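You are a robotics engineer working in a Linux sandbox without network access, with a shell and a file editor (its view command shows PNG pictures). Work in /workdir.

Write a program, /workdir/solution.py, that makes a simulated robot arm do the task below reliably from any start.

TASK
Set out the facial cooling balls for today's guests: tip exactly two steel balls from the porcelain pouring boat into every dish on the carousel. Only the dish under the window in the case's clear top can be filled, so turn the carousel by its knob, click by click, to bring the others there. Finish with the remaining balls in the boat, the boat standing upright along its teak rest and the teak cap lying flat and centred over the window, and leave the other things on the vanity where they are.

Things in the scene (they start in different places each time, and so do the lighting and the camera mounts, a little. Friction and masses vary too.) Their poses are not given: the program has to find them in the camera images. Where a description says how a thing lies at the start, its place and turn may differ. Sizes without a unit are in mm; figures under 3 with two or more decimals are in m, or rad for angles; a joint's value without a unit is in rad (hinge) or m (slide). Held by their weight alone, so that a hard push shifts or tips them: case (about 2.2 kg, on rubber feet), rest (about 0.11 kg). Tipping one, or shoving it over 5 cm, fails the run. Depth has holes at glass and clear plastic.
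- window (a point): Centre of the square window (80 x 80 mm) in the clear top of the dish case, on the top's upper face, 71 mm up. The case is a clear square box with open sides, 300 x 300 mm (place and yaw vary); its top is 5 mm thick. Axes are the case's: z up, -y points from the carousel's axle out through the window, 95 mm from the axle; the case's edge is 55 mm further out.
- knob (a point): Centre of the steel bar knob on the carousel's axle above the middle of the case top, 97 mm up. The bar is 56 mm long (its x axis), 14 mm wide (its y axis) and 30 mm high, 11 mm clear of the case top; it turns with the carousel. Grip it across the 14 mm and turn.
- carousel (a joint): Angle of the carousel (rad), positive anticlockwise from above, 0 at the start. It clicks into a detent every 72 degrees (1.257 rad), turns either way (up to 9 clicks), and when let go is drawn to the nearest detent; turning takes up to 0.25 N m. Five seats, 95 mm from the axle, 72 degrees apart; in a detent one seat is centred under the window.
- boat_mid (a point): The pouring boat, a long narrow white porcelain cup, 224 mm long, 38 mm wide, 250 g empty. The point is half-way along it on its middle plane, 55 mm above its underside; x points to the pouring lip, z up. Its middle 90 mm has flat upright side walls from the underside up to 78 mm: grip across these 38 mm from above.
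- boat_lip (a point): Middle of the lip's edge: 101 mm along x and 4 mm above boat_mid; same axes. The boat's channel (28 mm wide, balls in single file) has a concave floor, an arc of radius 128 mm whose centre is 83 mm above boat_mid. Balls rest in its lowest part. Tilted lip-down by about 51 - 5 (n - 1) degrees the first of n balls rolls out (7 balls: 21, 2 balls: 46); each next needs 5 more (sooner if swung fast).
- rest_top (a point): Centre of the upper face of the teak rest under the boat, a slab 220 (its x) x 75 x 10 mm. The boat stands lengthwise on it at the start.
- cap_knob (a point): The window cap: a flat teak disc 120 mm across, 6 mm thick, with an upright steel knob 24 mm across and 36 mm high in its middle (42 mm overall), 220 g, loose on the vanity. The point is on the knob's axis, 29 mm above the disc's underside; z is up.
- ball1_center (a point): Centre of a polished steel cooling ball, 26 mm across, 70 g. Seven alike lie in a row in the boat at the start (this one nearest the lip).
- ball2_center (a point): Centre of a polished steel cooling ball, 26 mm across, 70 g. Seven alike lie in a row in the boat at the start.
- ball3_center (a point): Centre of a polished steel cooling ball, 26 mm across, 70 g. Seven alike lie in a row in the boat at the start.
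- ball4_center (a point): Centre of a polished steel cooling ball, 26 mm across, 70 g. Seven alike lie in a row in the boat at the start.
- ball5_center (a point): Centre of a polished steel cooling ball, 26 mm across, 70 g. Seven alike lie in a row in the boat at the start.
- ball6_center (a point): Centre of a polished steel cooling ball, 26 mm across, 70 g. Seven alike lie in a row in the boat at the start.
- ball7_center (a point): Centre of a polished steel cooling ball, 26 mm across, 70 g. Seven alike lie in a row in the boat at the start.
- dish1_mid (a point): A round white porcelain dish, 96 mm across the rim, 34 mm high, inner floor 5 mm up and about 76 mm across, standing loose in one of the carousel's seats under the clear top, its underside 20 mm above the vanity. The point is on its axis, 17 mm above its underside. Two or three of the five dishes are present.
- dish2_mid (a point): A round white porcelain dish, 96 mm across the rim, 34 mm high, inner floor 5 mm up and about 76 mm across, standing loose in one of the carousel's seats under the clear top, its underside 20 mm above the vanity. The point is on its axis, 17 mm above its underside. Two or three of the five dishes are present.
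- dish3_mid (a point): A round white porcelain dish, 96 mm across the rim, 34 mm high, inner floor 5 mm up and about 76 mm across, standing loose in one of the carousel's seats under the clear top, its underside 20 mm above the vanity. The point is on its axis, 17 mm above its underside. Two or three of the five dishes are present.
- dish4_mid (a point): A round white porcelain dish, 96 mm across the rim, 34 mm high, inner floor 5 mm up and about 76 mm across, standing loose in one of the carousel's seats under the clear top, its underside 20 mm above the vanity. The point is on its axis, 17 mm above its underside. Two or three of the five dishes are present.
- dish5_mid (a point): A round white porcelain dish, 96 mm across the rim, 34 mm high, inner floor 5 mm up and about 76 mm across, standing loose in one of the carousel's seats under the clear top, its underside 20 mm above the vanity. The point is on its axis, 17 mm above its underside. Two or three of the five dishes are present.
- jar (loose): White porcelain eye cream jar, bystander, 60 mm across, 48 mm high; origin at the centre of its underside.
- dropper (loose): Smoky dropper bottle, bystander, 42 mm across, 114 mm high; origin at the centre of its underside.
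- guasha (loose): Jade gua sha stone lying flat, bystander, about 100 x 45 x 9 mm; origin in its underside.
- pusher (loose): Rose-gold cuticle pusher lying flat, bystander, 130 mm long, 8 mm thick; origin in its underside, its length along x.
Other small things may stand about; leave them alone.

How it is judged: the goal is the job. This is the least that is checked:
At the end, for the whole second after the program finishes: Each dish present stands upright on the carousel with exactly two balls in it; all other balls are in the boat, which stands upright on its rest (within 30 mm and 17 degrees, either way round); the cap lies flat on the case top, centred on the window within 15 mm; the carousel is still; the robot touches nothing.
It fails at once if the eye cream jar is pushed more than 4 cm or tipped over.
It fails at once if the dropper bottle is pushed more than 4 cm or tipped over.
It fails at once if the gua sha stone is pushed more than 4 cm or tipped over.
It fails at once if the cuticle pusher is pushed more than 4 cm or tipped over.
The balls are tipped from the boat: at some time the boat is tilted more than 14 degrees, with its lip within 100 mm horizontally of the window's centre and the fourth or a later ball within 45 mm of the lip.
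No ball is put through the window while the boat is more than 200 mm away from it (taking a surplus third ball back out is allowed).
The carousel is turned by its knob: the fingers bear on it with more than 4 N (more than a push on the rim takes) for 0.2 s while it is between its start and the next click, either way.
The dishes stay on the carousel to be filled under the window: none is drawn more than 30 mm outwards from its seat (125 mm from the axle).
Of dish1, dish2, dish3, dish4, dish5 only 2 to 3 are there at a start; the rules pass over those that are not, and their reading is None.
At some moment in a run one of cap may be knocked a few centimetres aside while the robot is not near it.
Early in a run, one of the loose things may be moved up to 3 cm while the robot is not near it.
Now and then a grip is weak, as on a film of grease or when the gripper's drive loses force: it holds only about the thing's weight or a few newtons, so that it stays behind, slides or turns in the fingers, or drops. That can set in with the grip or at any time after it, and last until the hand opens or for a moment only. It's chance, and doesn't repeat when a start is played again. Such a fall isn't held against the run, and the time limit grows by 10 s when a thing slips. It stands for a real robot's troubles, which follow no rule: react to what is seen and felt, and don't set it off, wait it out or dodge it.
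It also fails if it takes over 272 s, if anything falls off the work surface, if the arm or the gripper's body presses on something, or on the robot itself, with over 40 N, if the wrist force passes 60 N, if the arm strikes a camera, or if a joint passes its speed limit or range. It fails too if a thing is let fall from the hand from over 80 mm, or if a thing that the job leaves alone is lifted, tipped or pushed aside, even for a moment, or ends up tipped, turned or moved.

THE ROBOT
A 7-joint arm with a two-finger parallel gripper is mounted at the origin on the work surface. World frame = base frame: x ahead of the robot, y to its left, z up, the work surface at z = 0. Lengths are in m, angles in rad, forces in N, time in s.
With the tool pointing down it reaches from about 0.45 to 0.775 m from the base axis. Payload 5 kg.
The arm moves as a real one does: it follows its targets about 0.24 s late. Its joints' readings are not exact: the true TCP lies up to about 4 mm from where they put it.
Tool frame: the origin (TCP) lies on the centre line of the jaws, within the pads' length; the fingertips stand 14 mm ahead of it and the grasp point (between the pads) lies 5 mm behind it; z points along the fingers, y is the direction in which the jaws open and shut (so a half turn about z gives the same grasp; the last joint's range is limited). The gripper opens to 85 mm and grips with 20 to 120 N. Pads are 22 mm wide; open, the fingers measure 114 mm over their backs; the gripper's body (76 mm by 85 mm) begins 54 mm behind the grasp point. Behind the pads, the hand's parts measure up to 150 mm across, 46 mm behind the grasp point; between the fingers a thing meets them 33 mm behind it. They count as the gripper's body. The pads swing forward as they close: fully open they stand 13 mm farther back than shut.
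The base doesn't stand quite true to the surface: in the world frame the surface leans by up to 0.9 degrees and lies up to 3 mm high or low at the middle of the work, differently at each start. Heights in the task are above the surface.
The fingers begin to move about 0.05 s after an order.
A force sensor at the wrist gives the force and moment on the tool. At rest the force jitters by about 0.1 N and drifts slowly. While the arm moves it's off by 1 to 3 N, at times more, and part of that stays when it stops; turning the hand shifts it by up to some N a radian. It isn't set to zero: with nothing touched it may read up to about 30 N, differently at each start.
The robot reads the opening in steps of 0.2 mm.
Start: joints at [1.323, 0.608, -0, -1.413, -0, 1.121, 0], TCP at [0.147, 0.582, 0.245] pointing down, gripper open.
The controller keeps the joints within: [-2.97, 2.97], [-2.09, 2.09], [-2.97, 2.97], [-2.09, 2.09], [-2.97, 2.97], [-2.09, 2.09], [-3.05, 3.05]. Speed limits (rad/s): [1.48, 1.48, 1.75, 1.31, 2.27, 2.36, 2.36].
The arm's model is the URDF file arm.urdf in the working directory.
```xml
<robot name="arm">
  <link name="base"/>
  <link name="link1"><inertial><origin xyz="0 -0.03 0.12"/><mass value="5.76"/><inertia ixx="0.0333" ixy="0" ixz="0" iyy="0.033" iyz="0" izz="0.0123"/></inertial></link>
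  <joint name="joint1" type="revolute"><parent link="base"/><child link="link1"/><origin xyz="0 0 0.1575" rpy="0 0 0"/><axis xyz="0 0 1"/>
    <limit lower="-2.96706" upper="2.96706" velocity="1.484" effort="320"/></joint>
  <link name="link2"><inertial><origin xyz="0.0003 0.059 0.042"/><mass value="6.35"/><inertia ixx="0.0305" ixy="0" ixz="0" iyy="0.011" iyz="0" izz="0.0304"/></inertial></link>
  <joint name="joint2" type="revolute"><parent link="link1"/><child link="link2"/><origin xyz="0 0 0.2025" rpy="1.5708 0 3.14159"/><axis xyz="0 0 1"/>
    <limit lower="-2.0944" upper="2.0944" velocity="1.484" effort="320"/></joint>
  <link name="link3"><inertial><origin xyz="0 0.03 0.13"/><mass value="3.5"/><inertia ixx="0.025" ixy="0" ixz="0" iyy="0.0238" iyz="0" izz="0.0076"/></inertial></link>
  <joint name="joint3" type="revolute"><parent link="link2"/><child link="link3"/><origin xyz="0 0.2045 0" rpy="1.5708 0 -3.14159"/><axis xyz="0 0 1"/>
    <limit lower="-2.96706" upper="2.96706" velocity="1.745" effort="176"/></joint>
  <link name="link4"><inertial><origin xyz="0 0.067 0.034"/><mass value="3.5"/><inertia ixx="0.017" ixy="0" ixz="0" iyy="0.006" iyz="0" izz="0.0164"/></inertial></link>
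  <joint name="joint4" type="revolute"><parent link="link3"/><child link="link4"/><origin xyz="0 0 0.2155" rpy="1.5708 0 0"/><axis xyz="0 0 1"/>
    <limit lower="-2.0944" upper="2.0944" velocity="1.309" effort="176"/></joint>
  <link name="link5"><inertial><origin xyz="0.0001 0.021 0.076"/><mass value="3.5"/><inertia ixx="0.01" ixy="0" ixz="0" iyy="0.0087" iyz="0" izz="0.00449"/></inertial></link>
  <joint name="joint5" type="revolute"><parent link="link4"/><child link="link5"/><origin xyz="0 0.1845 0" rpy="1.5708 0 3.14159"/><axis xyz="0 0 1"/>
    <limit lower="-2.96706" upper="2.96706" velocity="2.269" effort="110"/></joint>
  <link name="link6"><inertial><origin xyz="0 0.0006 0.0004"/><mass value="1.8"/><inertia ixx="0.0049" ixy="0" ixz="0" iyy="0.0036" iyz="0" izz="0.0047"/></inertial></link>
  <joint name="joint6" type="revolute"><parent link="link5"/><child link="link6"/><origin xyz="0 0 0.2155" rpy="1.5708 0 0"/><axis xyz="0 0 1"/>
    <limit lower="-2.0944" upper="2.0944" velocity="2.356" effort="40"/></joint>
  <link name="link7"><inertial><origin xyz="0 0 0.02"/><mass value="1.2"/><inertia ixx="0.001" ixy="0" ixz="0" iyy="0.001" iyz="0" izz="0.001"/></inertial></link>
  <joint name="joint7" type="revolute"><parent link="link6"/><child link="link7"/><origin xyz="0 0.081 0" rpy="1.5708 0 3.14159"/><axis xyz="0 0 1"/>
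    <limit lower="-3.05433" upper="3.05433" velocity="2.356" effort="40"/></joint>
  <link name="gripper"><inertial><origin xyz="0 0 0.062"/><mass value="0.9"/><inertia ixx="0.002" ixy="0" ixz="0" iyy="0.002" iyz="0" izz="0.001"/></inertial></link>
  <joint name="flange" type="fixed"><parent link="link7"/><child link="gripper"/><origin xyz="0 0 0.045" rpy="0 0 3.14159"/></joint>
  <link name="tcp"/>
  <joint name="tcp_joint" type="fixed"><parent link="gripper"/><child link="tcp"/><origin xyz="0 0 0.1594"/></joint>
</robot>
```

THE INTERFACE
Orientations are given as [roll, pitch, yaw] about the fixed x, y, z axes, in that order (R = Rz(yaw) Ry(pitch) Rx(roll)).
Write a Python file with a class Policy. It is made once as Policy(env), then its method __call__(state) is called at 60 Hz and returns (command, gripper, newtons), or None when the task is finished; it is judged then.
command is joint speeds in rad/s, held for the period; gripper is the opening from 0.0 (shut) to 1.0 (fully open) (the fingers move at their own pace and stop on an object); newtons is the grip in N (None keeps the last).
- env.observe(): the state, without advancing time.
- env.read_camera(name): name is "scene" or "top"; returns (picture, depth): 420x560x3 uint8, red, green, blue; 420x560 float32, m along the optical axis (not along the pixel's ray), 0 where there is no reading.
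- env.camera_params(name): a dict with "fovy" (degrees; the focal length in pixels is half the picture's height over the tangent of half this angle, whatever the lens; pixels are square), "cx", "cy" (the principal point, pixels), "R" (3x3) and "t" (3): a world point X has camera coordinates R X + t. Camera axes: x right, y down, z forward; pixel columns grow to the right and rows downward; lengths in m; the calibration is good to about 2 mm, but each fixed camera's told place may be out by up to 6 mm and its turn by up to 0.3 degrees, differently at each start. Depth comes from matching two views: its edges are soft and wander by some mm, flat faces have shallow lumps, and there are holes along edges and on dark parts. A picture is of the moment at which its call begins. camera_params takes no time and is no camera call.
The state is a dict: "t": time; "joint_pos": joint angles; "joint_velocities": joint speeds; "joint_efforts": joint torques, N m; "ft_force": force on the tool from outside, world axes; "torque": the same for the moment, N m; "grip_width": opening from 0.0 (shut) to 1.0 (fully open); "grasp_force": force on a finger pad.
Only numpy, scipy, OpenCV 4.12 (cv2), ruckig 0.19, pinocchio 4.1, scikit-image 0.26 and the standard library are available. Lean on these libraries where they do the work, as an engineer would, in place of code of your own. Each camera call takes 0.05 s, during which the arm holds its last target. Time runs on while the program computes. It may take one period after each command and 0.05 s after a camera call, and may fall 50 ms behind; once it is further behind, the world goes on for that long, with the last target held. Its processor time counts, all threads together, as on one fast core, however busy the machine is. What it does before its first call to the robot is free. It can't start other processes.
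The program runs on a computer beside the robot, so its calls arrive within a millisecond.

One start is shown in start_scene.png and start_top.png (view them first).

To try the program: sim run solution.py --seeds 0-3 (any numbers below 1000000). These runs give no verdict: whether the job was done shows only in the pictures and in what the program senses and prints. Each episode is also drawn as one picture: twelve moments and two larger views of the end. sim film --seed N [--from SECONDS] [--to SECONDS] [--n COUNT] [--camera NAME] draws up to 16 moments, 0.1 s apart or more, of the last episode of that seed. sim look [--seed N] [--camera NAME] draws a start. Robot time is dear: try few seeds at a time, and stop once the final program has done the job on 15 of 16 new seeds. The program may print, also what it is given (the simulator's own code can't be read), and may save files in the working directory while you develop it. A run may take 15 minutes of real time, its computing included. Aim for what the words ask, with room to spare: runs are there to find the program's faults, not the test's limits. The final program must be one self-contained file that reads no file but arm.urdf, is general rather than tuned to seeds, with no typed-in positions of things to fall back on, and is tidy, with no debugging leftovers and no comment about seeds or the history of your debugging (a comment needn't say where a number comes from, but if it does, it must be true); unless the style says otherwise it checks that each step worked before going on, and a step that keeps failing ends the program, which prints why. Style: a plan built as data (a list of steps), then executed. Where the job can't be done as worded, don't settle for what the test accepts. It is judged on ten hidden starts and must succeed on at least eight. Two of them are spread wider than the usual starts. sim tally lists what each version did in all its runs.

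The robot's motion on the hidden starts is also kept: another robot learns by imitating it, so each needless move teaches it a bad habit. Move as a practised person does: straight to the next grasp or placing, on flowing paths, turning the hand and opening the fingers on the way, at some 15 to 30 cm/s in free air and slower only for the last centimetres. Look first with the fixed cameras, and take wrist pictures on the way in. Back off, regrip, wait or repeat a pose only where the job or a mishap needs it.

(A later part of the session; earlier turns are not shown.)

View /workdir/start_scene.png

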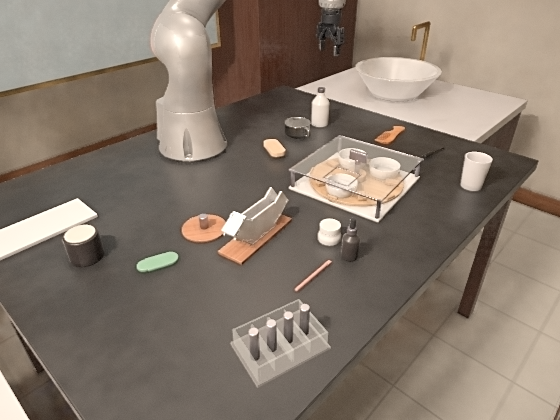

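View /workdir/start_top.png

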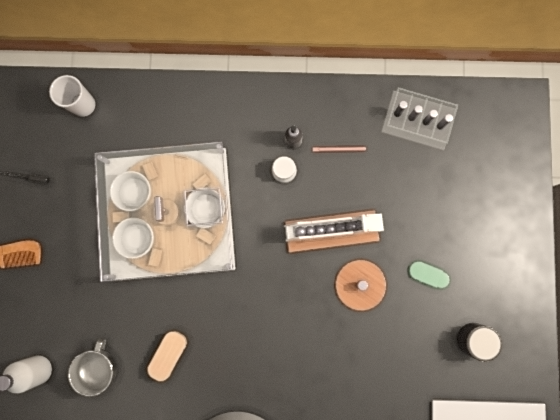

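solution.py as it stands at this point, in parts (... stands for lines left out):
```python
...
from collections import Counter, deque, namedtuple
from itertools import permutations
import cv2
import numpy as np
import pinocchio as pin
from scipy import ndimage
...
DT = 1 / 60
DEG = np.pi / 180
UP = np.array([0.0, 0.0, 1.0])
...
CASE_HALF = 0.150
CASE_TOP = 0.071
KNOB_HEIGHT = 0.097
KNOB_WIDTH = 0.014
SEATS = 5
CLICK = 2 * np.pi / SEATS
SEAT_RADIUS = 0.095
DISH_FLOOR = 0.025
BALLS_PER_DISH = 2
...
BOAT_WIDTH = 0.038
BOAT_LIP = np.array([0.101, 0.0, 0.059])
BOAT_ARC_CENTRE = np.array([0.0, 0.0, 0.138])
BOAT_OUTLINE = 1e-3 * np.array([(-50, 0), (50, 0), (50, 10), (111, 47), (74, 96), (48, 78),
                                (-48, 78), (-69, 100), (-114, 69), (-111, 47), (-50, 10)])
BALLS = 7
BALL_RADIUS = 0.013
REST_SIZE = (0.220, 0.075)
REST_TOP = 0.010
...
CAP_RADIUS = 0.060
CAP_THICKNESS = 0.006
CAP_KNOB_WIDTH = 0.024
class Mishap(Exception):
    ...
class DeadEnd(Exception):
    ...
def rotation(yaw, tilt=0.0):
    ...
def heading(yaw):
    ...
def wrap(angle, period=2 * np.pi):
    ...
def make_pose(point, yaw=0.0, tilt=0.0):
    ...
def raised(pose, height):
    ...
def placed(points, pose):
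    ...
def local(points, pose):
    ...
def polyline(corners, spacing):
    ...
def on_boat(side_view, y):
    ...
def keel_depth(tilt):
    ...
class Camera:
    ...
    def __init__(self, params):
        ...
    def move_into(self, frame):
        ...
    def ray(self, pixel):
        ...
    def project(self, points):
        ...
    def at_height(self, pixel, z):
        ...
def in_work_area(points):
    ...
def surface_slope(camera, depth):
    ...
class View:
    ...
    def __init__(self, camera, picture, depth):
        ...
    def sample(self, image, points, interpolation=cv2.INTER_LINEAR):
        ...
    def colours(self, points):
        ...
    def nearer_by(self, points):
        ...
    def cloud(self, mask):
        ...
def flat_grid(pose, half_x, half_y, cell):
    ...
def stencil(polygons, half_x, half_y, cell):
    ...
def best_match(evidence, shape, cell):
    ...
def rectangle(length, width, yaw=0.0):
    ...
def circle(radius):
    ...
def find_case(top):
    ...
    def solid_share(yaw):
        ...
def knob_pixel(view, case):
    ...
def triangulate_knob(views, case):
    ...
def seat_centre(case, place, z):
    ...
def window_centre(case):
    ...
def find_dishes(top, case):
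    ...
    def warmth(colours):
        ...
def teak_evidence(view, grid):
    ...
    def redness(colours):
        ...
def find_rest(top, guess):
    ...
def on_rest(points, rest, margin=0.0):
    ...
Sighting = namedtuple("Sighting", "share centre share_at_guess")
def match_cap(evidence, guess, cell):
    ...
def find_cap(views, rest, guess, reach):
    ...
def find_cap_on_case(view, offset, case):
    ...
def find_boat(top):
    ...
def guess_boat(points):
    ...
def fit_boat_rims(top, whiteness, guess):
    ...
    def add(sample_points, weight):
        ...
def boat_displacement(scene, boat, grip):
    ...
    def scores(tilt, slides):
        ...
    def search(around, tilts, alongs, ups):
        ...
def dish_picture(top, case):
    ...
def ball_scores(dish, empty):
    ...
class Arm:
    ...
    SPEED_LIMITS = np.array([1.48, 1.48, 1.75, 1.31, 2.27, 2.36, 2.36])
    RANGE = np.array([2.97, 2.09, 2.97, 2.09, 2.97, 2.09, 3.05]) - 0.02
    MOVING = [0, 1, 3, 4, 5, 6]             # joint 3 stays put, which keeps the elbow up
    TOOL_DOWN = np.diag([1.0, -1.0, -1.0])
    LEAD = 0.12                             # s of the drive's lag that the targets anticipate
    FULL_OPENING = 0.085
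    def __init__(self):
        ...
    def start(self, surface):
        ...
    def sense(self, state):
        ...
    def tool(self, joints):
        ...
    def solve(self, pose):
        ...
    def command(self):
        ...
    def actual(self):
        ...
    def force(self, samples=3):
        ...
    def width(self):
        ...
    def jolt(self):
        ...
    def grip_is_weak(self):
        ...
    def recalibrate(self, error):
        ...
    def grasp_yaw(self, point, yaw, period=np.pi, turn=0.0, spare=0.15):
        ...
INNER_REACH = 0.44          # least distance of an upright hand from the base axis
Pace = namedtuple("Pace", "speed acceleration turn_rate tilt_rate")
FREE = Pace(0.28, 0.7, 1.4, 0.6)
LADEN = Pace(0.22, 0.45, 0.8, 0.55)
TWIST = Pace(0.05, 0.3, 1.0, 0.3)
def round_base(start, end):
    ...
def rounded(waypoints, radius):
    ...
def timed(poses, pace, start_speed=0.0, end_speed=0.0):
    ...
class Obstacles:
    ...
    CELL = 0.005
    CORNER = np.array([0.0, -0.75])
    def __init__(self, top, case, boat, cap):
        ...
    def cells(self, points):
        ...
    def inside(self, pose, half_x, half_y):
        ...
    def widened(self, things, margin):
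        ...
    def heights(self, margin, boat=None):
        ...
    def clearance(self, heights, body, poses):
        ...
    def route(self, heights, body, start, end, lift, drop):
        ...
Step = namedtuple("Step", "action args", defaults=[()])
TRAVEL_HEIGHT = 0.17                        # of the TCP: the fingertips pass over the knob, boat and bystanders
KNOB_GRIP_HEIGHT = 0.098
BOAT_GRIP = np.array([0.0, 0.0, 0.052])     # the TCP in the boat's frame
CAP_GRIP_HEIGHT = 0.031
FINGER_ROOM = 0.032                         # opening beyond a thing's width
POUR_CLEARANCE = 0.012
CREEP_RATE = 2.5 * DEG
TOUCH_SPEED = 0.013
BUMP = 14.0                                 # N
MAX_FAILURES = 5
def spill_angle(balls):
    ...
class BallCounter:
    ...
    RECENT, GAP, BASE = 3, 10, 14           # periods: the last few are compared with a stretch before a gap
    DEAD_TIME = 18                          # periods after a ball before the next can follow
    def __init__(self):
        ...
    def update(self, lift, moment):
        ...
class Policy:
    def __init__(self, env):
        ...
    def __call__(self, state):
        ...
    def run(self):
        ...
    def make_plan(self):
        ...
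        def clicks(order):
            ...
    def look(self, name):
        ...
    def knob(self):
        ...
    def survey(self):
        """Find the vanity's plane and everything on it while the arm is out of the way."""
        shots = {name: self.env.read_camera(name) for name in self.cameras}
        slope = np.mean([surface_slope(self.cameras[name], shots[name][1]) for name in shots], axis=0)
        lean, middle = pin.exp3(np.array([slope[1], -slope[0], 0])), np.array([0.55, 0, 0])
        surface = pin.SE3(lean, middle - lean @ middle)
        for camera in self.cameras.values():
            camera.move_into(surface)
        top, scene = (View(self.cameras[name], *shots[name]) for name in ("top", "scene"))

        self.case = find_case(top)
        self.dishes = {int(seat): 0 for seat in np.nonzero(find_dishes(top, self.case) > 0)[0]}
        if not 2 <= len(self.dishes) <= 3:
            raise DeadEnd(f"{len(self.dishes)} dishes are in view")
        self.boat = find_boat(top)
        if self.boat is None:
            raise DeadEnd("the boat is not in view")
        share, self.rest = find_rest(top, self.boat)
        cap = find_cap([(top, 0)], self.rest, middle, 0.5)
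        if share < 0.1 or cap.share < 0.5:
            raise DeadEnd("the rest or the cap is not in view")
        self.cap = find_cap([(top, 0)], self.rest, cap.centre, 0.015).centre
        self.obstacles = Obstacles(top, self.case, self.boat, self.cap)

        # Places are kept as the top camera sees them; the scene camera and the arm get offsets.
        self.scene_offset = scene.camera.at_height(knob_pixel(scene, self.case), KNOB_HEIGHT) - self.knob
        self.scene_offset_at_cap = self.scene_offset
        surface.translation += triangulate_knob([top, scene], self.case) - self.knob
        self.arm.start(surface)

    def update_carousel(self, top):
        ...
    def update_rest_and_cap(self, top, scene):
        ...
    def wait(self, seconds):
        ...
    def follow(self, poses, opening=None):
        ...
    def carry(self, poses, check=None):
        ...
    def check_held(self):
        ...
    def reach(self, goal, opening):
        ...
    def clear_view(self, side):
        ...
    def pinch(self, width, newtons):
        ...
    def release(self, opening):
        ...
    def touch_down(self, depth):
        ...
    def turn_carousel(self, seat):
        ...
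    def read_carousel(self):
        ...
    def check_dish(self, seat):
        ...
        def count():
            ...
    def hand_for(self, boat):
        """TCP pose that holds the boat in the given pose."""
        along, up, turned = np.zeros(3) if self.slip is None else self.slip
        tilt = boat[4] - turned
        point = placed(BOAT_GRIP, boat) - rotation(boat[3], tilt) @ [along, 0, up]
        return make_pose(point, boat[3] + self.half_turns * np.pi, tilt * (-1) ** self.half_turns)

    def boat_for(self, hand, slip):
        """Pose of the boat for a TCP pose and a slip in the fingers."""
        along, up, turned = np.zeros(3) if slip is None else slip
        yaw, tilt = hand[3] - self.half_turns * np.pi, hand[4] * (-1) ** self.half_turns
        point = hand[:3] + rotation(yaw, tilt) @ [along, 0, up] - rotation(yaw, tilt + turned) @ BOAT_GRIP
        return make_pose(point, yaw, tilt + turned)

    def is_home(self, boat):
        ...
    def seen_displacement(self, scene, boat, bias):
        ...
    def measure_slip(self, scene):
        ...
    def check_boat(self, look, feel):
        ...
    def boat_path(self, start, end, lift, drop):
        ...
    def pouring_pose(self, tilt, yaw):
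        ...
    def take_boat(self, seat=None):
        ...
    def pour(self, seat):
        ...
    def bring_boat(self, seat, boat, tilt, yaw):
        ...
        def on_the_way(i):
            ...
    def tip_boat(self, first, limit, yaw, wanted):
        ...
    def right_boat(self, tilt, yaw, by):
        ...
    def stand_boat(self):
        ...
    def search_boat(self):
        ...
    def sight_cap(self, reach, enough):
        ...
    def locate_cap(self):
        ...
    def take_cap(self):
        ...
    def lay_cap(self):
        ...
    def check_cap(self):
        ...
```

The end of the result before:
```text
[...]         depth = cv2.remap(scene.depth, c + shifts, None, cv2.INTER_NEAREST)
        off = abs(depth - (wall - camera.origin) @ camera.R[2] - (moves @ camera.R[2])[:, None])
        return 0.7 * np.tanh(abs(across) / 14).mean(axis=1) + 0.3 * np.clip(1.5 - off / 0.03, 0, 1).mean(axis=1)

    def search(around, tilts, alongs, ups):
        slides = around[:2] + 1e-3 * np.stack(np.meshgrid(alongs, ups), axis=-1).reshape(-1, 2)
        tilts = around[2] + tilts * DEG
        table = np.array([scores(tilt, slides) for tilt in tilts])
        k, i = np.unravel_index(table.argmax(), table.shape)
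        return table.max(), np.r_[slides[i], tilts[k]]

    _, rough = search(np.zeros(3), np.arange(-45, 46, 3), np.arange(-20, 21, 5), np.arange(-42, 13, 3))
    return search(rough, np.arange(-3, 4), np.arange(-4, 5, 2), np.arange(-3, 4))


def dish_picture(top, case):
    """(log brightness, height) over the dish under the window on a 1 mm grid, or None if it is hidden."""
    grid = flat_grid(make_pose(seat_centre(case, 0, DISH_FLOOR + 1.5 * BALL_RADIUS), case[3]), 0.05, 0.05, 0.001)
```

```bash
cd /workdir && cat > /tmp/t30.py <<'E'
exec(open('/tmp/v.py').read())
tiles=[]
for n in sys.argv[1:]:
    T,P,par=load(n)
    tops=[p for p in P if p[0]=='top']
    a=tops[0][3][0]; 
    # first picture in red, per-pixel median of the last few in green/blue
    b=tops[-1][3][0]
    g=lambda im:cv2.cvtColor(im,cv2.COLOR_RGB2GRAY)
    im=np.dstack([g(b),g(b),g(a)]).copy(); cv2.putText(im,f'{n} {tops[-1][1]:.0f}',(5,20),0,.7,(0,255,0),2); tiles.append(im)
sheet(tiles,3)
E
python /tmp/t30.py 3_0 4_0 5_0 6_0 7_0 8_0 9_0
```

View /tmp/d.png

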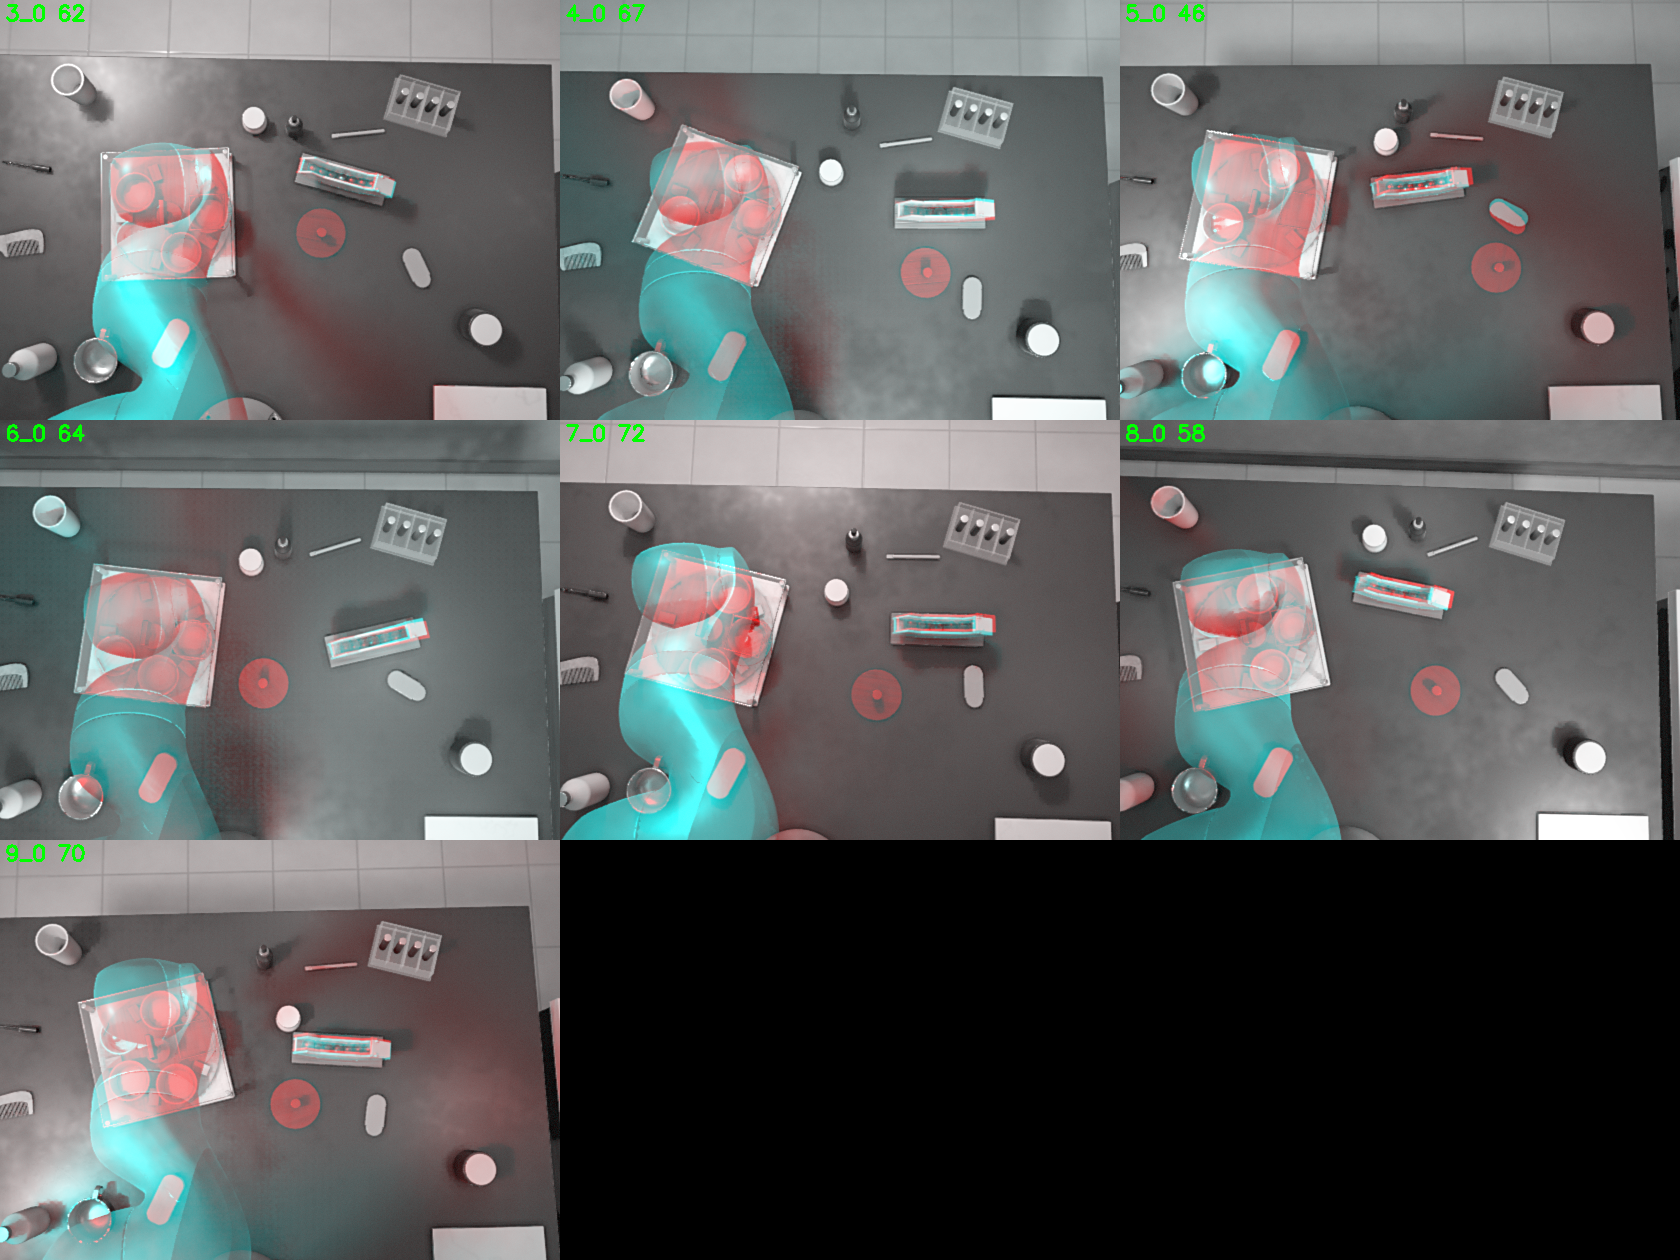

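```bash
cd /workdir && cat > /tmp/t31.py <<'E'
exec(open('/tmp/v.py').read())
n=sys.argv[1]; x0,y0=int(sys.argv[2]),int(sys.argv[3])
T,P,par=load(n); tiles=[]
for p in P:
    if p[0]=='top':
        im=cv2.resize(p[3][0][y0:y0+160,x0:x0+180,::-1],None,fx=2,fy=2,interpolation=cv2.INTER_CUBIC); cv2.putText(im,f'{p[1]:.1f} {p[2][1] if len(p[2])>1 else ""}',(5,20),0,.6,(0,255,0),2); tiles.append(im)
sheet(tiles,5)
E
python /tmp/t31.py 5_0 290 150; cp /tmp/d.png /tmp/e.png;  python /tmp/t30.py 10_0 11_0 12_0 13_0 14_0 15_0 16_0 17_0
```

View /tmp/e.png

View /tmp/d.png

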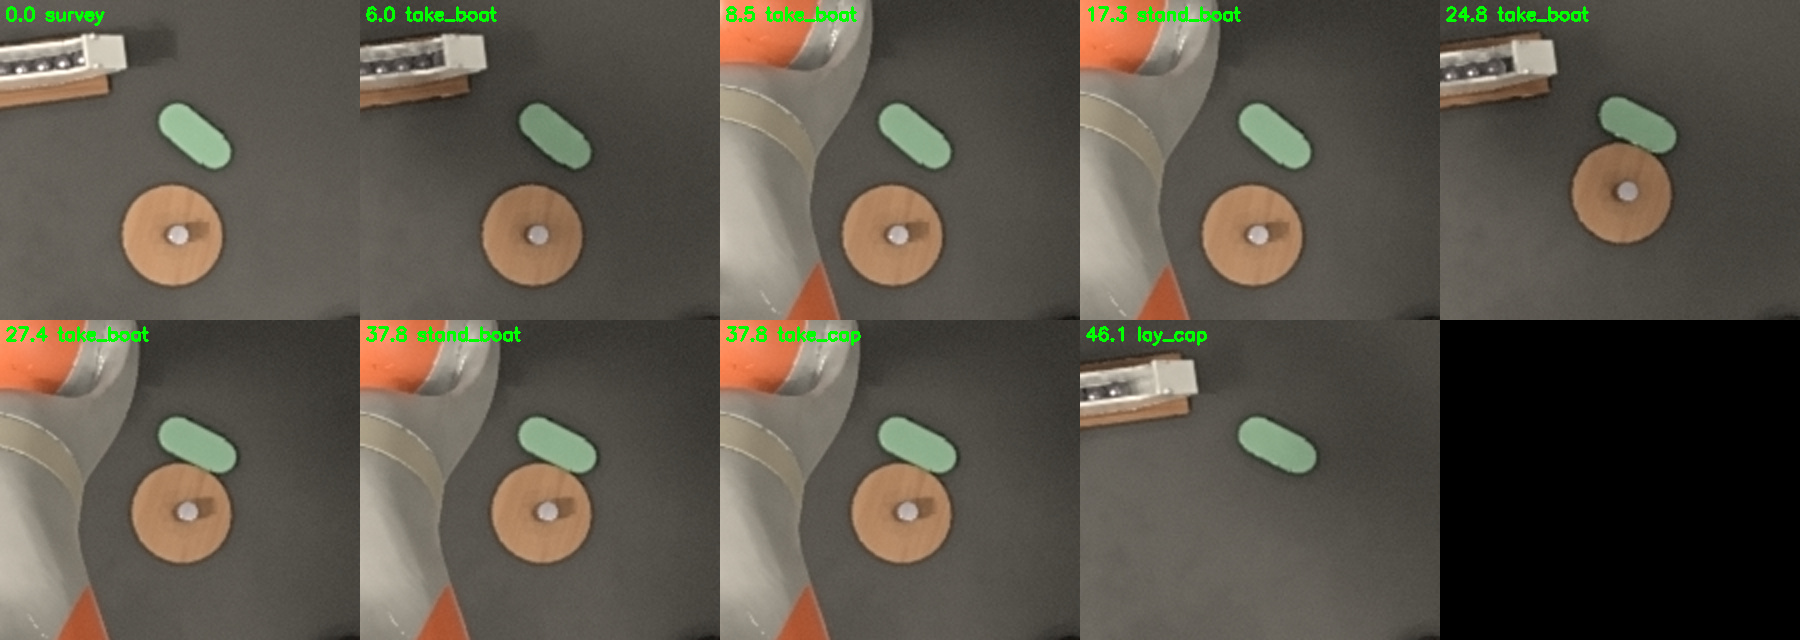

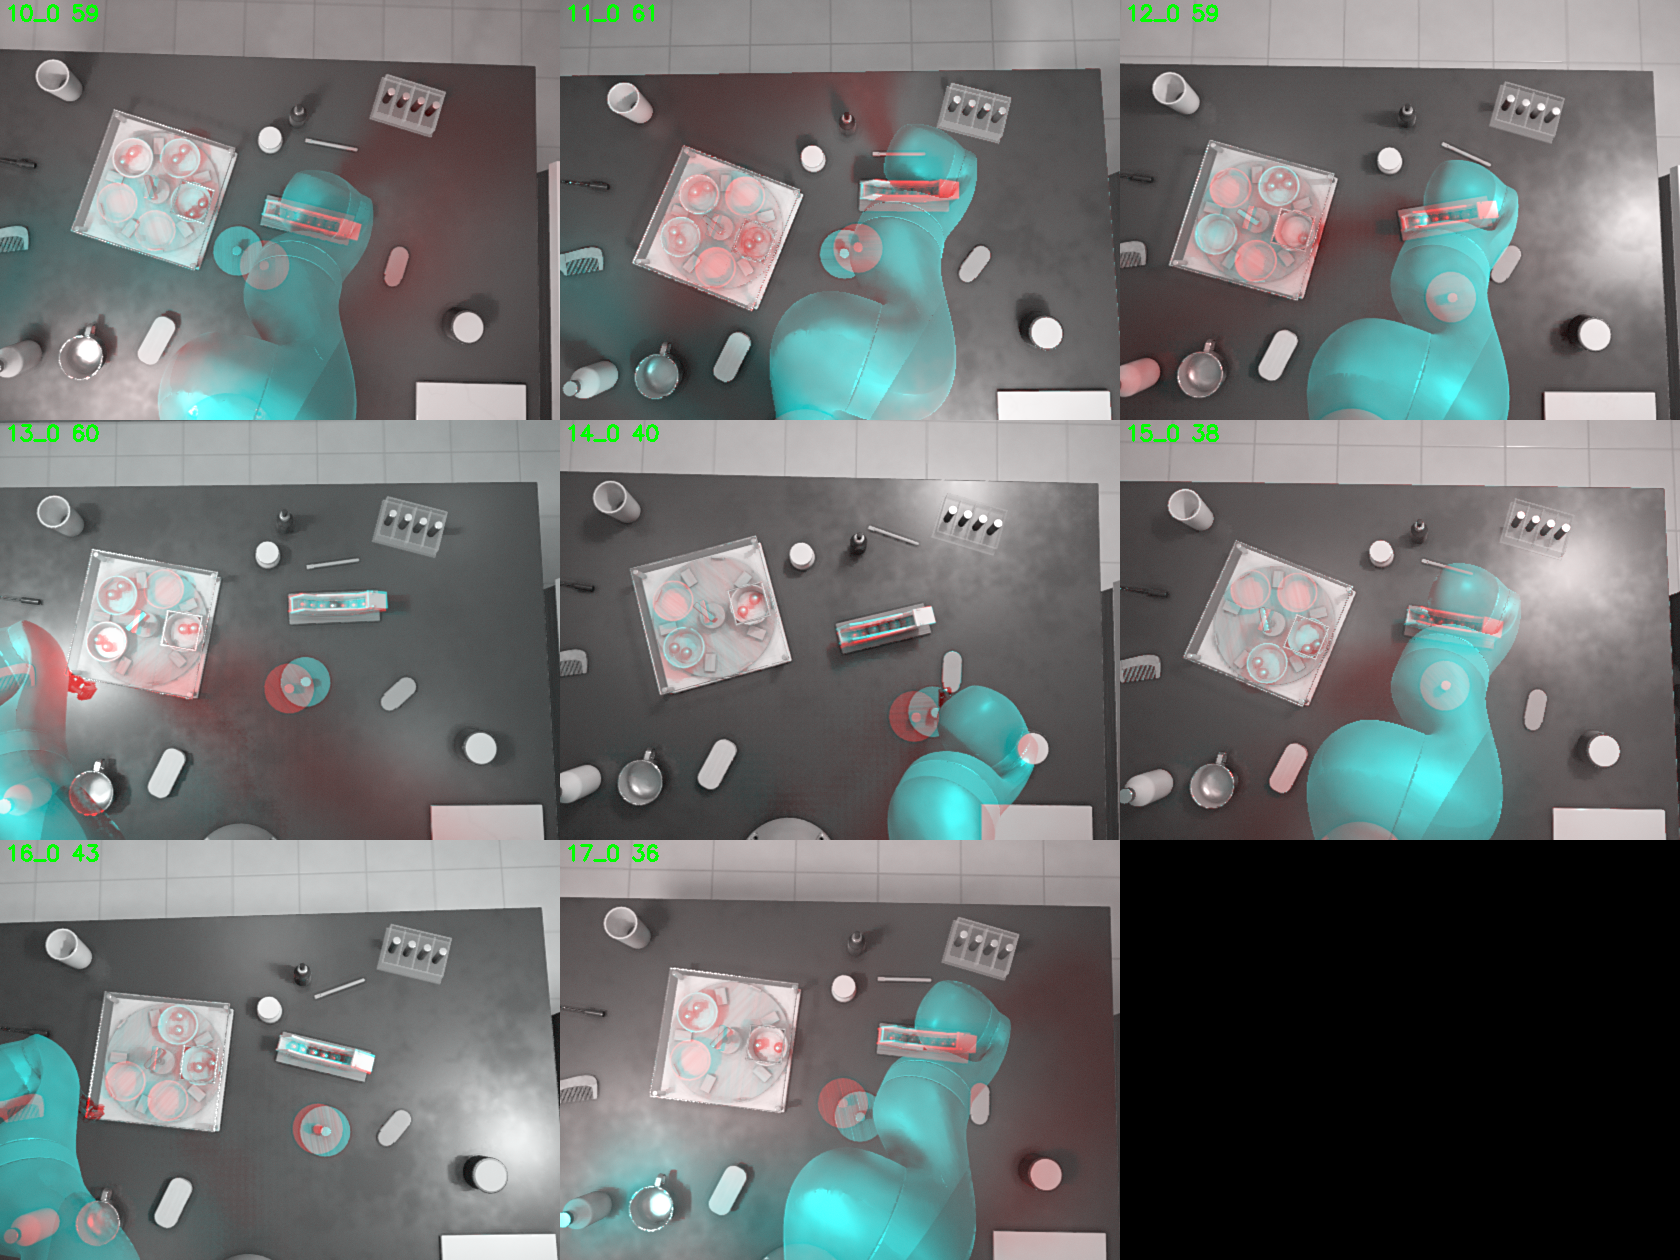

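```bash
cd /workdir && cat > /tmp/t32.py <<'E'
exec(open('/tmp/v.py').read())
acc={0:[],1:[]}; 
xs=np.arange(-.125,.135,.0003); zs=np.arange(.11,-.025,-.0003); G=np.stack(np.meshgrid(xs,zs),-1).reshape(-1,2)
for n in [f'{s}_0' for s in range(100,108)]:
    T,V=views(n)
    for name,t,st,v,ex in V[2:]:
        if name=='scene' and 'take_boat' in st: 
            m,dd=boat_displacement(v,ex['boat']+make_pose(ex['scene_offset']),BOAT_GRIP); print(n,round(t,1),'rest',round(m,2),dd*[1e3,1e3,1/DEG])
        if name=='scene' and ex['holding']=='boat' and 'slip' not in ex:
            h=ex['hand'].copy(); k=int(ex['half_turns']); h=make_pose(h[:3]+ex['scene_offset'],h[3]-k*np.pi,h[4]*(-1)**k)
            b=make_pose(placed(-BOAT_GRIP,h),*h[3:]); m,dd=boat_displacement(v,b,BOAT_GRIP)
            print(n,round(t,1),st[1],round(h[4]/DEG),round(m,2),dd*[1e3,1e3,1/DEG],(dd-ex['boat_bias'])*[1e3,1e3,1/DEG])
            if m<.68 or abs(dd[2])>3*DEG: continue
            near=np.sign(local(v.camera.origin,b)[1])*.019
            p=v.camera.project(placed(on_boat(G+dd[:2],near),b)).astype(np.float32).reshape(len(zs),len(xs),2)
            acc[int(h[4]>10*DEG)].append(cv2.remap(v.picture,p,None,cv2.INTER_CUBIC).astype(float))
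tiles=[]
for k in acc:
    im=np.mean(acc[k],0)[...,::-1]; im=np.clip(im+1.5*(im-cv2.GaussianBlur(im,(0,0),8)),0,255).astype(np.uint8).copy(); tiles.append(im.copy())
    o=np.c_[(BOAT_OUTLINE[:,0]-xs[0])/.0003,(zs[0]-BOAT_OUTLINE[:,1])/.0003].astype(np.int32); cv2.polylines(im,[o],True,(255,0,255),1); tiles.append(im)
sheet(tiles,2)
E
python /tmp/t32.py
```

View /tmp/d.png

```text
100_0 4.9 rest 0.74 [-2.  9.  1.]
100_0 7.0 rest 0.75 [0. 5. 1.]
100_0 8.6 pour 0 0.7 [0. 6. 1.] [0. 1. 1.]
100_0 11.0 pour 15 0.79 [0. 4. 1.] [ 0. -1.  1.]
100_0 15.4 pour 17 0.81 [2. 3. 1.] [ 2. -2.  1.]
100_0 17.6 stand_boat 0 0.69 [2. 5. 1.] [2. 0. 1.]
100_0 28.7 rest 0.71 [-3. 10.  1.]
100_0 30.0 pour 0 0.7 [-2.  4.  1.] [ 1. -6.  1.]
100_0 32.6 pour 25 0.78 [-4.  4.  2.] [-1. -6.  2.]
100_0 37.1 pour 27 0.79 [-3.  2.  1.] [ 0. -8.  1.]
100_0 39.6 stand_boat 0 0.7 [0. 5. 2.] [ 3. -5.  2.]
100_0 50.4 rest 0.72 [-2.  8.  1.]
100_0 51.7 pour 0 0.7 [-2.  6.  1.] [ 0. -2.  1.]
100_0 54.7 pour 35 0.76 [-5.  3. -1.] [-3. -5. -1.]
100_0 59.5 pour 38 0.71 [0. 2. 0.] [ 2. -6.  0.]
100_0 62.4 stand_boat 0 0.67 [0. 6. 2.] [ 2. -2.  2.]
101_0 4.3 rest 0.8 [3. 5. 0.]
101_0 6.0 pour 0 0.79 [5. 3. 0.] [ 2. -2.  0.]
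101_0 7.7 pour 15 0.79 [-2.  4.  0.] [-5. -1.  0.]
101_0 11.7 pour 16 0.8 [-2.  4.  0.] [-5. -1.  0.]
101_0 13.2 stand_boat 0 0.75 [ 9.  3. -1.] [ 6. -2. -1.]
101_0 23.3 rest 0.79 [5. 4. 0.]
101_0 24.5 pour 0 0.8 [3. 4. 1.] [-2.  0.  1.]
101_0 26.5 pour 25 0.8 [-2.  1. -2.] [-7. -3. -2.]
101_0 31.0 pour 27 0.78 [-2.  2.  2.] [-7. -2.  2.]
101_0 32.8 stand_boat 0 0.81 [5. 3. 1.] [ 0. -1.  1.]
101_0 45.2 rest 0.81 [3. 6. 0.]
101_0 46.5 pour 0 0.78 [5. 4. 0.] [ 2. -2.  0.]
101_0 48.8 pour 35 0.83 [2. 2. 1.] [-1. -4.  1.]
101_0 53.6 pour 38 0.85 [0. 3. 0.] [-3. -3.  0.]
101_0 55.8 stand_boat 0 0.76 [7. 4. 0.] [ 4. -2.  0.]
102_0 8.9 rest 0.8 [0. 7. 1.]
102_0 10.2 pour 0 0.83 [5. 5. 0.] [ 5. -2.  0.]
102_0 12.1 pour 15 0.72 [4. 3. 1.] [ 4. -4.  1.]
102_0 15.7 pour 14 0.75 [2. 4. 1.] [ 2. -3.  1.]
102_0 17.5 stand_boat 0 0.82 [3. 5. 1.] [ 3. -2.  1.]
102_0 28.7 rest 0.81 [1. 6. 1.]
102_0 30.2 pour 0 0.83 [3. 4. 1.] [ 2. -2.  1.]
102_0 32.4 pour 25 0.72 [2. 3. 0.] [ 1. -3.  0.]
102_0 37.0 pour 27 0.76 [-2.  4.  0.] [-3. -2.  0.]
102_0 39.1 stand_boat 0 0.82 [5. 4. 1.] [ 4. -2.  1.]
103_0 9.8 rest 0.65 [2. 8. 2.]
103_0 11.4 rest 0.68 [3. 7. 2.]
103_0 12.7 pour 0 0.67 [ 5. 10. -1.] [ 2.  3. -1.]
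103_0 14.2 pour 15 0.69 [-1.  6.  1.] [-4. -1.  1.]
103_0 18.9 pour 17 0.72 [0. 5. 1.] [-3. -2.  1.]
103_0 20.3 stand_boat 0 0.66 [ 5. 12. -3.] [ 2.  5. -3.]
103_0 30.6 rest 0.69 [3. 7. 2.]
103_0 31.9 pour 0 0.68 [ 2. 10. -1.] [-1.  3. -1.]
103_0 33.7 pour 25 0.72 [-2.  3.  2.] [-5. -4.  2.]
103_0 38.4 pour 27 0.7 [4. 4. 1.] [ 1. -3.  1.]
103_0 40.1 stand_boat 0 0.59 [ 2. 12. -1.] [-1.  5. -1.]
104_0 4.5 rest 0.67 [ 0. 12.  0.]
104_0 6.2 pour 0 0.73 [-2.  8.  2.] [-2. -4.  2.]
104_0 8.2 pour 15 0.76 [-3.  6.  0.] [-3. -6.  0.]
104_0 12.8 pour 17 0.74 [-3.  6.  0.] [-3. -6.  0.]
104_0 14.6 stand_boat 0 0.75 [0. 8. 1.] [ 0. -4.  1.]
104_0 25.6 rest 0.68 [-4.  9.  2.]
104_0 26.9 pour 0 0.75 [0. 6. 2.] [ 4. -3.  2.]
104_0 29.1 pour 25 0.8 [-1.  5. -1.] [ 3. -4. -1.]
104_0 33.5 pour 26 0.83 [0. 3. 1.] [ 4. -6.  1.]
104_0 35.5 stand_boat 0 0.75 [2. 6. 1.] [ 6. -3.  1.]
104_0 48.5 rest 0.68 [-2.  8.  2.]
104_0 49.8 pour 0 0.74 [2. 6. 1.] [ 4. -2.  1.]
104_0 52.3 pour 35 0.86 [-2.  4.  0.] [ 0. -4.  0.]
104_0 57.2 pour 38 0.79 [ 0.  4. -1.] [ 2. -4. -1.]
104_0 59.6 stand_boat 0 0.76 [0. 5. 0.] [ 2. -3.  0.]
105_0 4.2 rest 0.84 [-3.  2.  0.]
105_0 5.9 pour 0 0.87 [-5.  2.  1.] [-2.  0.  1.]
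105_0 7.6 pour 15 0.8 [-3.  5.  0.] [0. 3. 0.]
105_0 12.3 pour 17 0.82 [-3.  4.  0.] [0. 2. 0.]
105_0 13.8 stand_boat 0 0.78 [-4.  4.  0.] [-1.  2.  0.]
105_0 24.0 rest 0.85 [-5.  3.  0.]
105_0 25.2 pour 0 0.86 [-5.  3.  0.] [0. 0. 0.]
105_0 27.1 pour 25 0.78 [-5.  3.  0.] [0. 0. 0.]
105_0 31.4 pour 26 0.83 [-3.  3.  0.] [2. 0. 0.]
105_0 33.2 stand_boat 0 0.78 [-4.  6.  1.] [1. 3. 1.]
105_0 42.9 rest 0.86 [-3.  2.  0.]
105_0 44.2 pour 0 0.87 [-3.  4.  0.] [0. 2. 0.]
105_0 46.5 pour 35 0.83 [-3.  3.  0.] [0. 1. 0.]
105_0 51.3 pour 38 0.78 [-3.  4. -1.] [ 0.  2. -1.]
105_0 53.5 stand_boat 0 0.79 [0. 4. 0.] [3. 2. 0.]
106_0 4.3 rest 0.73 [3. 3. 0.]
106_0 5.9 pour 0 0.76 [3. 2. 1.] [ 0. -1.  1.]
106_0 7.1 pour 15 0.76 [ 0.  7. -1.] [-3.  4. -1.]
106_0 11.5 pour 17 0.8 [2. 1. 1.] [-1. -2.  1.]
106_0 12.7 stand_boat 1 0.72 [1. 2. 2.] [-2. -1.  2.]
106_0 22.5 rest 0.75 [2. 4. 0.]
106_0 23.8 pour 0 0.74 [2. 3. 0.] [ 0. -1.  0.]
106_0 25.3 pour 25 0.77 [0. 2. 2.] [-2. -2.  2.]
106_0 29.6 pour 26 0.77 [-3.  3.  1.] [-5. -1.  1.]
106_0 31.0 stand_boat 1 0.74 [0. 4. 1.] [-2.  0.  1.]
107_0 4.4 rest 0.73 [2. 6. 0.]
107_0 6.0 pour 0 0.74 [ 7. -3.  1.] [ 5. -9.  1.]
107_0 9.1 rest 0.76 [2. 0. 0.]
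107_0 10.6 pour 0 0.78 [ 0. -3.  0.] [-2. -3.  0.]
107_0 12.2 pour 15 0.76 [ 0. -3. -1.] [-2. -3. -1.]
107_0 16.8 pour 17 0.74 [ 0. -2. -1.] [-2. -2. -1.]
107_0 18.2 stand_boat 0 0.71 [ 2. -3.  1.] [ 0. -3.  1.]
107_0 28.2 rest 0.75 [2. 5. 1.]
107_0 29.4 pour 0 0.76 [0. 4. 1.] [-2. -1.  1.]
107_0 31.3 pour 25 0.73 [2. 2. 0.] [ 0. -3.  0.]
107_0 35.7 pour 27 0.78 [2. 0. 2.] [ 0. -5.  2.]
107_0 37.4 stand_boat 0 0.71 [0. 4. 2.] [-2. -1.  2.]
107_0 46.9 rest 0.73 [2. 5. 1.]
107_0 48.2 pour 0 0.71 [0. 5. 1.] [-2.  0.  1.]
107_0 50.4 pour 35 0.75 [0. 2. 0.] [-2. -3.  0.]
107_0 55.2 pour 38 0.76 [0. 0. 1.] [-2. -5.  1.]
107_0 57.2 stand_boat 0 0.7 [0. 5. 1.] [-2.  0.  1.]
```

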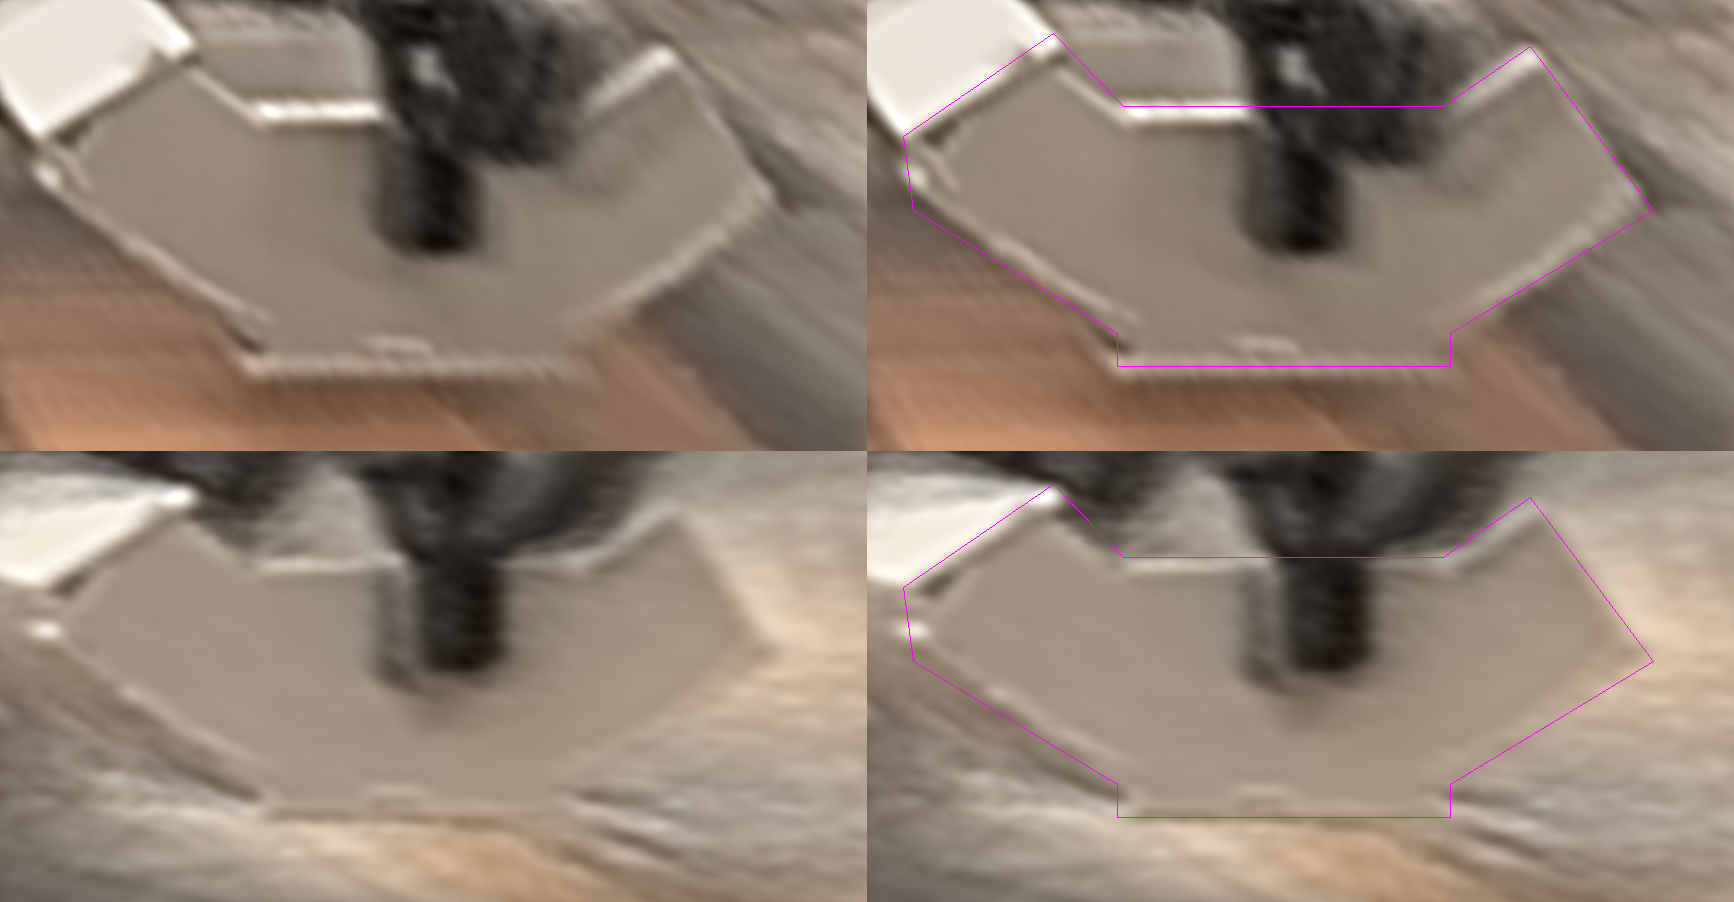

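```bash
cd /workdir && cat > /tmp/t33.py <<'E'
exec(open('/tmp/v.py').read())
for n in [f'{s}_0' for s in list(range(100,108))+[10,11,13,14,15,16,17,18,0,1,2]]:
    T,P,par=load(n); out=[]
    for a,b in zip(T,T[1:]):
        if b['stack'][-1]=='release' and a['stack'][-1]!='release' and b['stack'][1] in('lay_cap','stand_boat'):
            out.append((b['stack'][1][:3],round((a['act'][2]-(.102 if b['stack'][1]=='lay_cap' else .062))*1e3,1)))
    print(n,[f'{a} {b}' for a,b in out])
E
python /tmp/t33.py; cat /tmp/dry.py; cat /tmp/ed.py
```

```text
100_0 ['sta 2.9', 'sta 0.8', 'sta 0.5', 'sta 0.3', 'lay 0.9']
101_0 ['sta 0.5', 'sta 0.4', 'sta 0.2', 'lay 0.2']
102_0 ['sta 0.8', 'sta 0.5', 'lay 11.7']
103_0 ['sta 1.5', 'sta 0.5', 'sta 0.5', 'lay -0.8']
104_0 ['sta 0.4', 'sta 0.5', 'sta 0.3', 'lay 0.8']
105_0 ['sta 0.3', 'sta 0.4', 'sta 0.3', 'lay -0.8']
106_0 ['sta 0.6', 'sta 0.4', 'lay -0.3']
107_0 ['sta 0.3', 'sta 0.3', 'sta 0.6', 'sta 0.4', 'lay 0.8']
10_0 ['sta 3.2', 'sta 0.6', 'sta 0.5', 'sta 0.4', 'lay -0.4']
11_0 ['sta 0.4', 'sta 0.5', 'sta 0.3', 'lay 0.3']
13_0 ['sta 0.6', 'sta 0.6', 'sta 0.4', 'lay -0.4']
14_0 ['sta 0.6', 'sta 0.4', 'lay -1.1']
15_0 ['sta 0.7', 'sta 0.6', 'lay -1.0']
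16_0 ['sta 0.7', 'sta 0.5', 'lay 3.6']
17_0 ['sta 0.5', 'sta 0.5', 'lay -0.4']
18_0 ['sta 6.1', 'sta 0.3', 'sta 0.3', 'lay -1.3']
0_0 ['sta 13.2', 'sta 4.1', 'sta 5.2', 'lay -0.7']
1_0 ['sta 0.4', 'sta 0.4', 'lay -0.9']
2_0 ['sta 0.5', 'sta 0.3', 'sta 7.4', 'sta 0.5', 'lay 1.5']
# kinematic dry run over widely spread layouts: ideal plant, perception replaced by the truth
exec(open('/workdir/solution.py').read())
import sys,io,contextlib
class E:
    def camera_params(s,n): return dict(fovy=45,cx=280,cy=210,R=np.eye(3),t=np.zeros(3))
def trial(seed):
    r=np.random.default_rng(seed); U=r.uniform
    class P(Policy):
        def look(s,n): return None
        def survey(s):
            s.case=make_pose([U(.51,.63),U(.15,.27),0],U(-38,38)*DEG); s.dishes={int(k):0 for k in r.choice(5,r.integers(2,4),replace=False)}
            s.boat=make_pose([U(.49,.71),U(-.40,-.13),.01],U(62,118)*DEG); s.rest=s.boat.copy()
            while 1:
                s.cap=np.array([U(.29,.55),U(-.38,-.04),0])
                if np.hypot(*s.cap[:2])>.385 and not on_rest(s.cap,s.rest,.06): break
            class T: height=np.zeros((1,1)); cloud=lambda s,m:np.zeros((0,3))
            s.obstacles=Obstacles(T(),s.case,s.boat,s.cap); s.arm.start(pin.SE3.Identity())
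        def update_carousel(s,t): pass
        def update_rest_and_cap(s,*a): pass
        def seen_displacement(s,*a): return np.zeros(3)
        def pinch(s,w,n): s.held_width=0; s.empty_hand=np.zeros(3); s.arm.newtons=n; yield; return np.zeros(3)
        def check_dish(s,k): s.dishes[k]=2; s.unchecked=None; yield
        def locate_cap(s): yield
        def check_cap(s): s.capped=True; yield
    global find_boat,dish_picture
    find_boat=lambda t:None; dish_picture=lambda *a:None
    p=P(E()); q=np.array([1.323,.608,0,-1.413,0,1.121,0]); tg=q.copy(); hist=[q]*4; y=q.copy(); t=0; vmax=0; err=0; qm=np.zeros(7)
    with contextlib.redirect_stdout(io.StringIO()) as o:
      while 1:
        c=p(dict(t=t,joint_pos=q,ft_force=np.zeros(3),torque=np.zeros(3),grip_width=0. if p.holding is None and 0 else .001,grasp_force=200)); t+=DT
        if c is None: break
        tg=tg+c[0]*DT; hist=hist[1:]+[tg]; y=y+(hist[0]-y)*.122; dq=(y-q)*.214; q=q+dq; vmax=max(vmax,(abs(dq)/DT/Arm.SPEED_LIMITS).max()); qm=np.maximum(qm,abs(q))
        err=max(err,np.linalg.norm(p.arm.tool(p.arm.joints).translation-p.arm.pose[:3]))
    return seed,round(t),round(vmax,2),round(err*1e3,1),qm.round(2),p.boat[[0,1,3]].round(2),p.cap[:2].round(2),round(p.case[3],2),o.getvalue()[:40].strip()
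np.set_printoptions(linewidth=200)
R=[trial(s) for s in range(int(sys.argv[1]),int(sys.argv[2]))]
for x in R:
    if x[2]>.8 or x[3]>1.5 or not x[-1].startswith('Done'): print(*x)
print(np.max([x[4] for x in R],0),max(x[2] for x in R))
class Ed:
    def __init__(s,f): s.f='/workdir/src/'+f; s.s=open(s.f).read()
    def rep(s,a,b): assert a in s.s,a; s.s=s.s.replace(a,b); open(s.f,'w').write(s.s)
    def between(s,a,b,new): i=s.s.index(a); j=s.s.index(b,i); s.s=s.s[:i]+new+s.s[j:]; open(s.f,'w').write(s.s)
```

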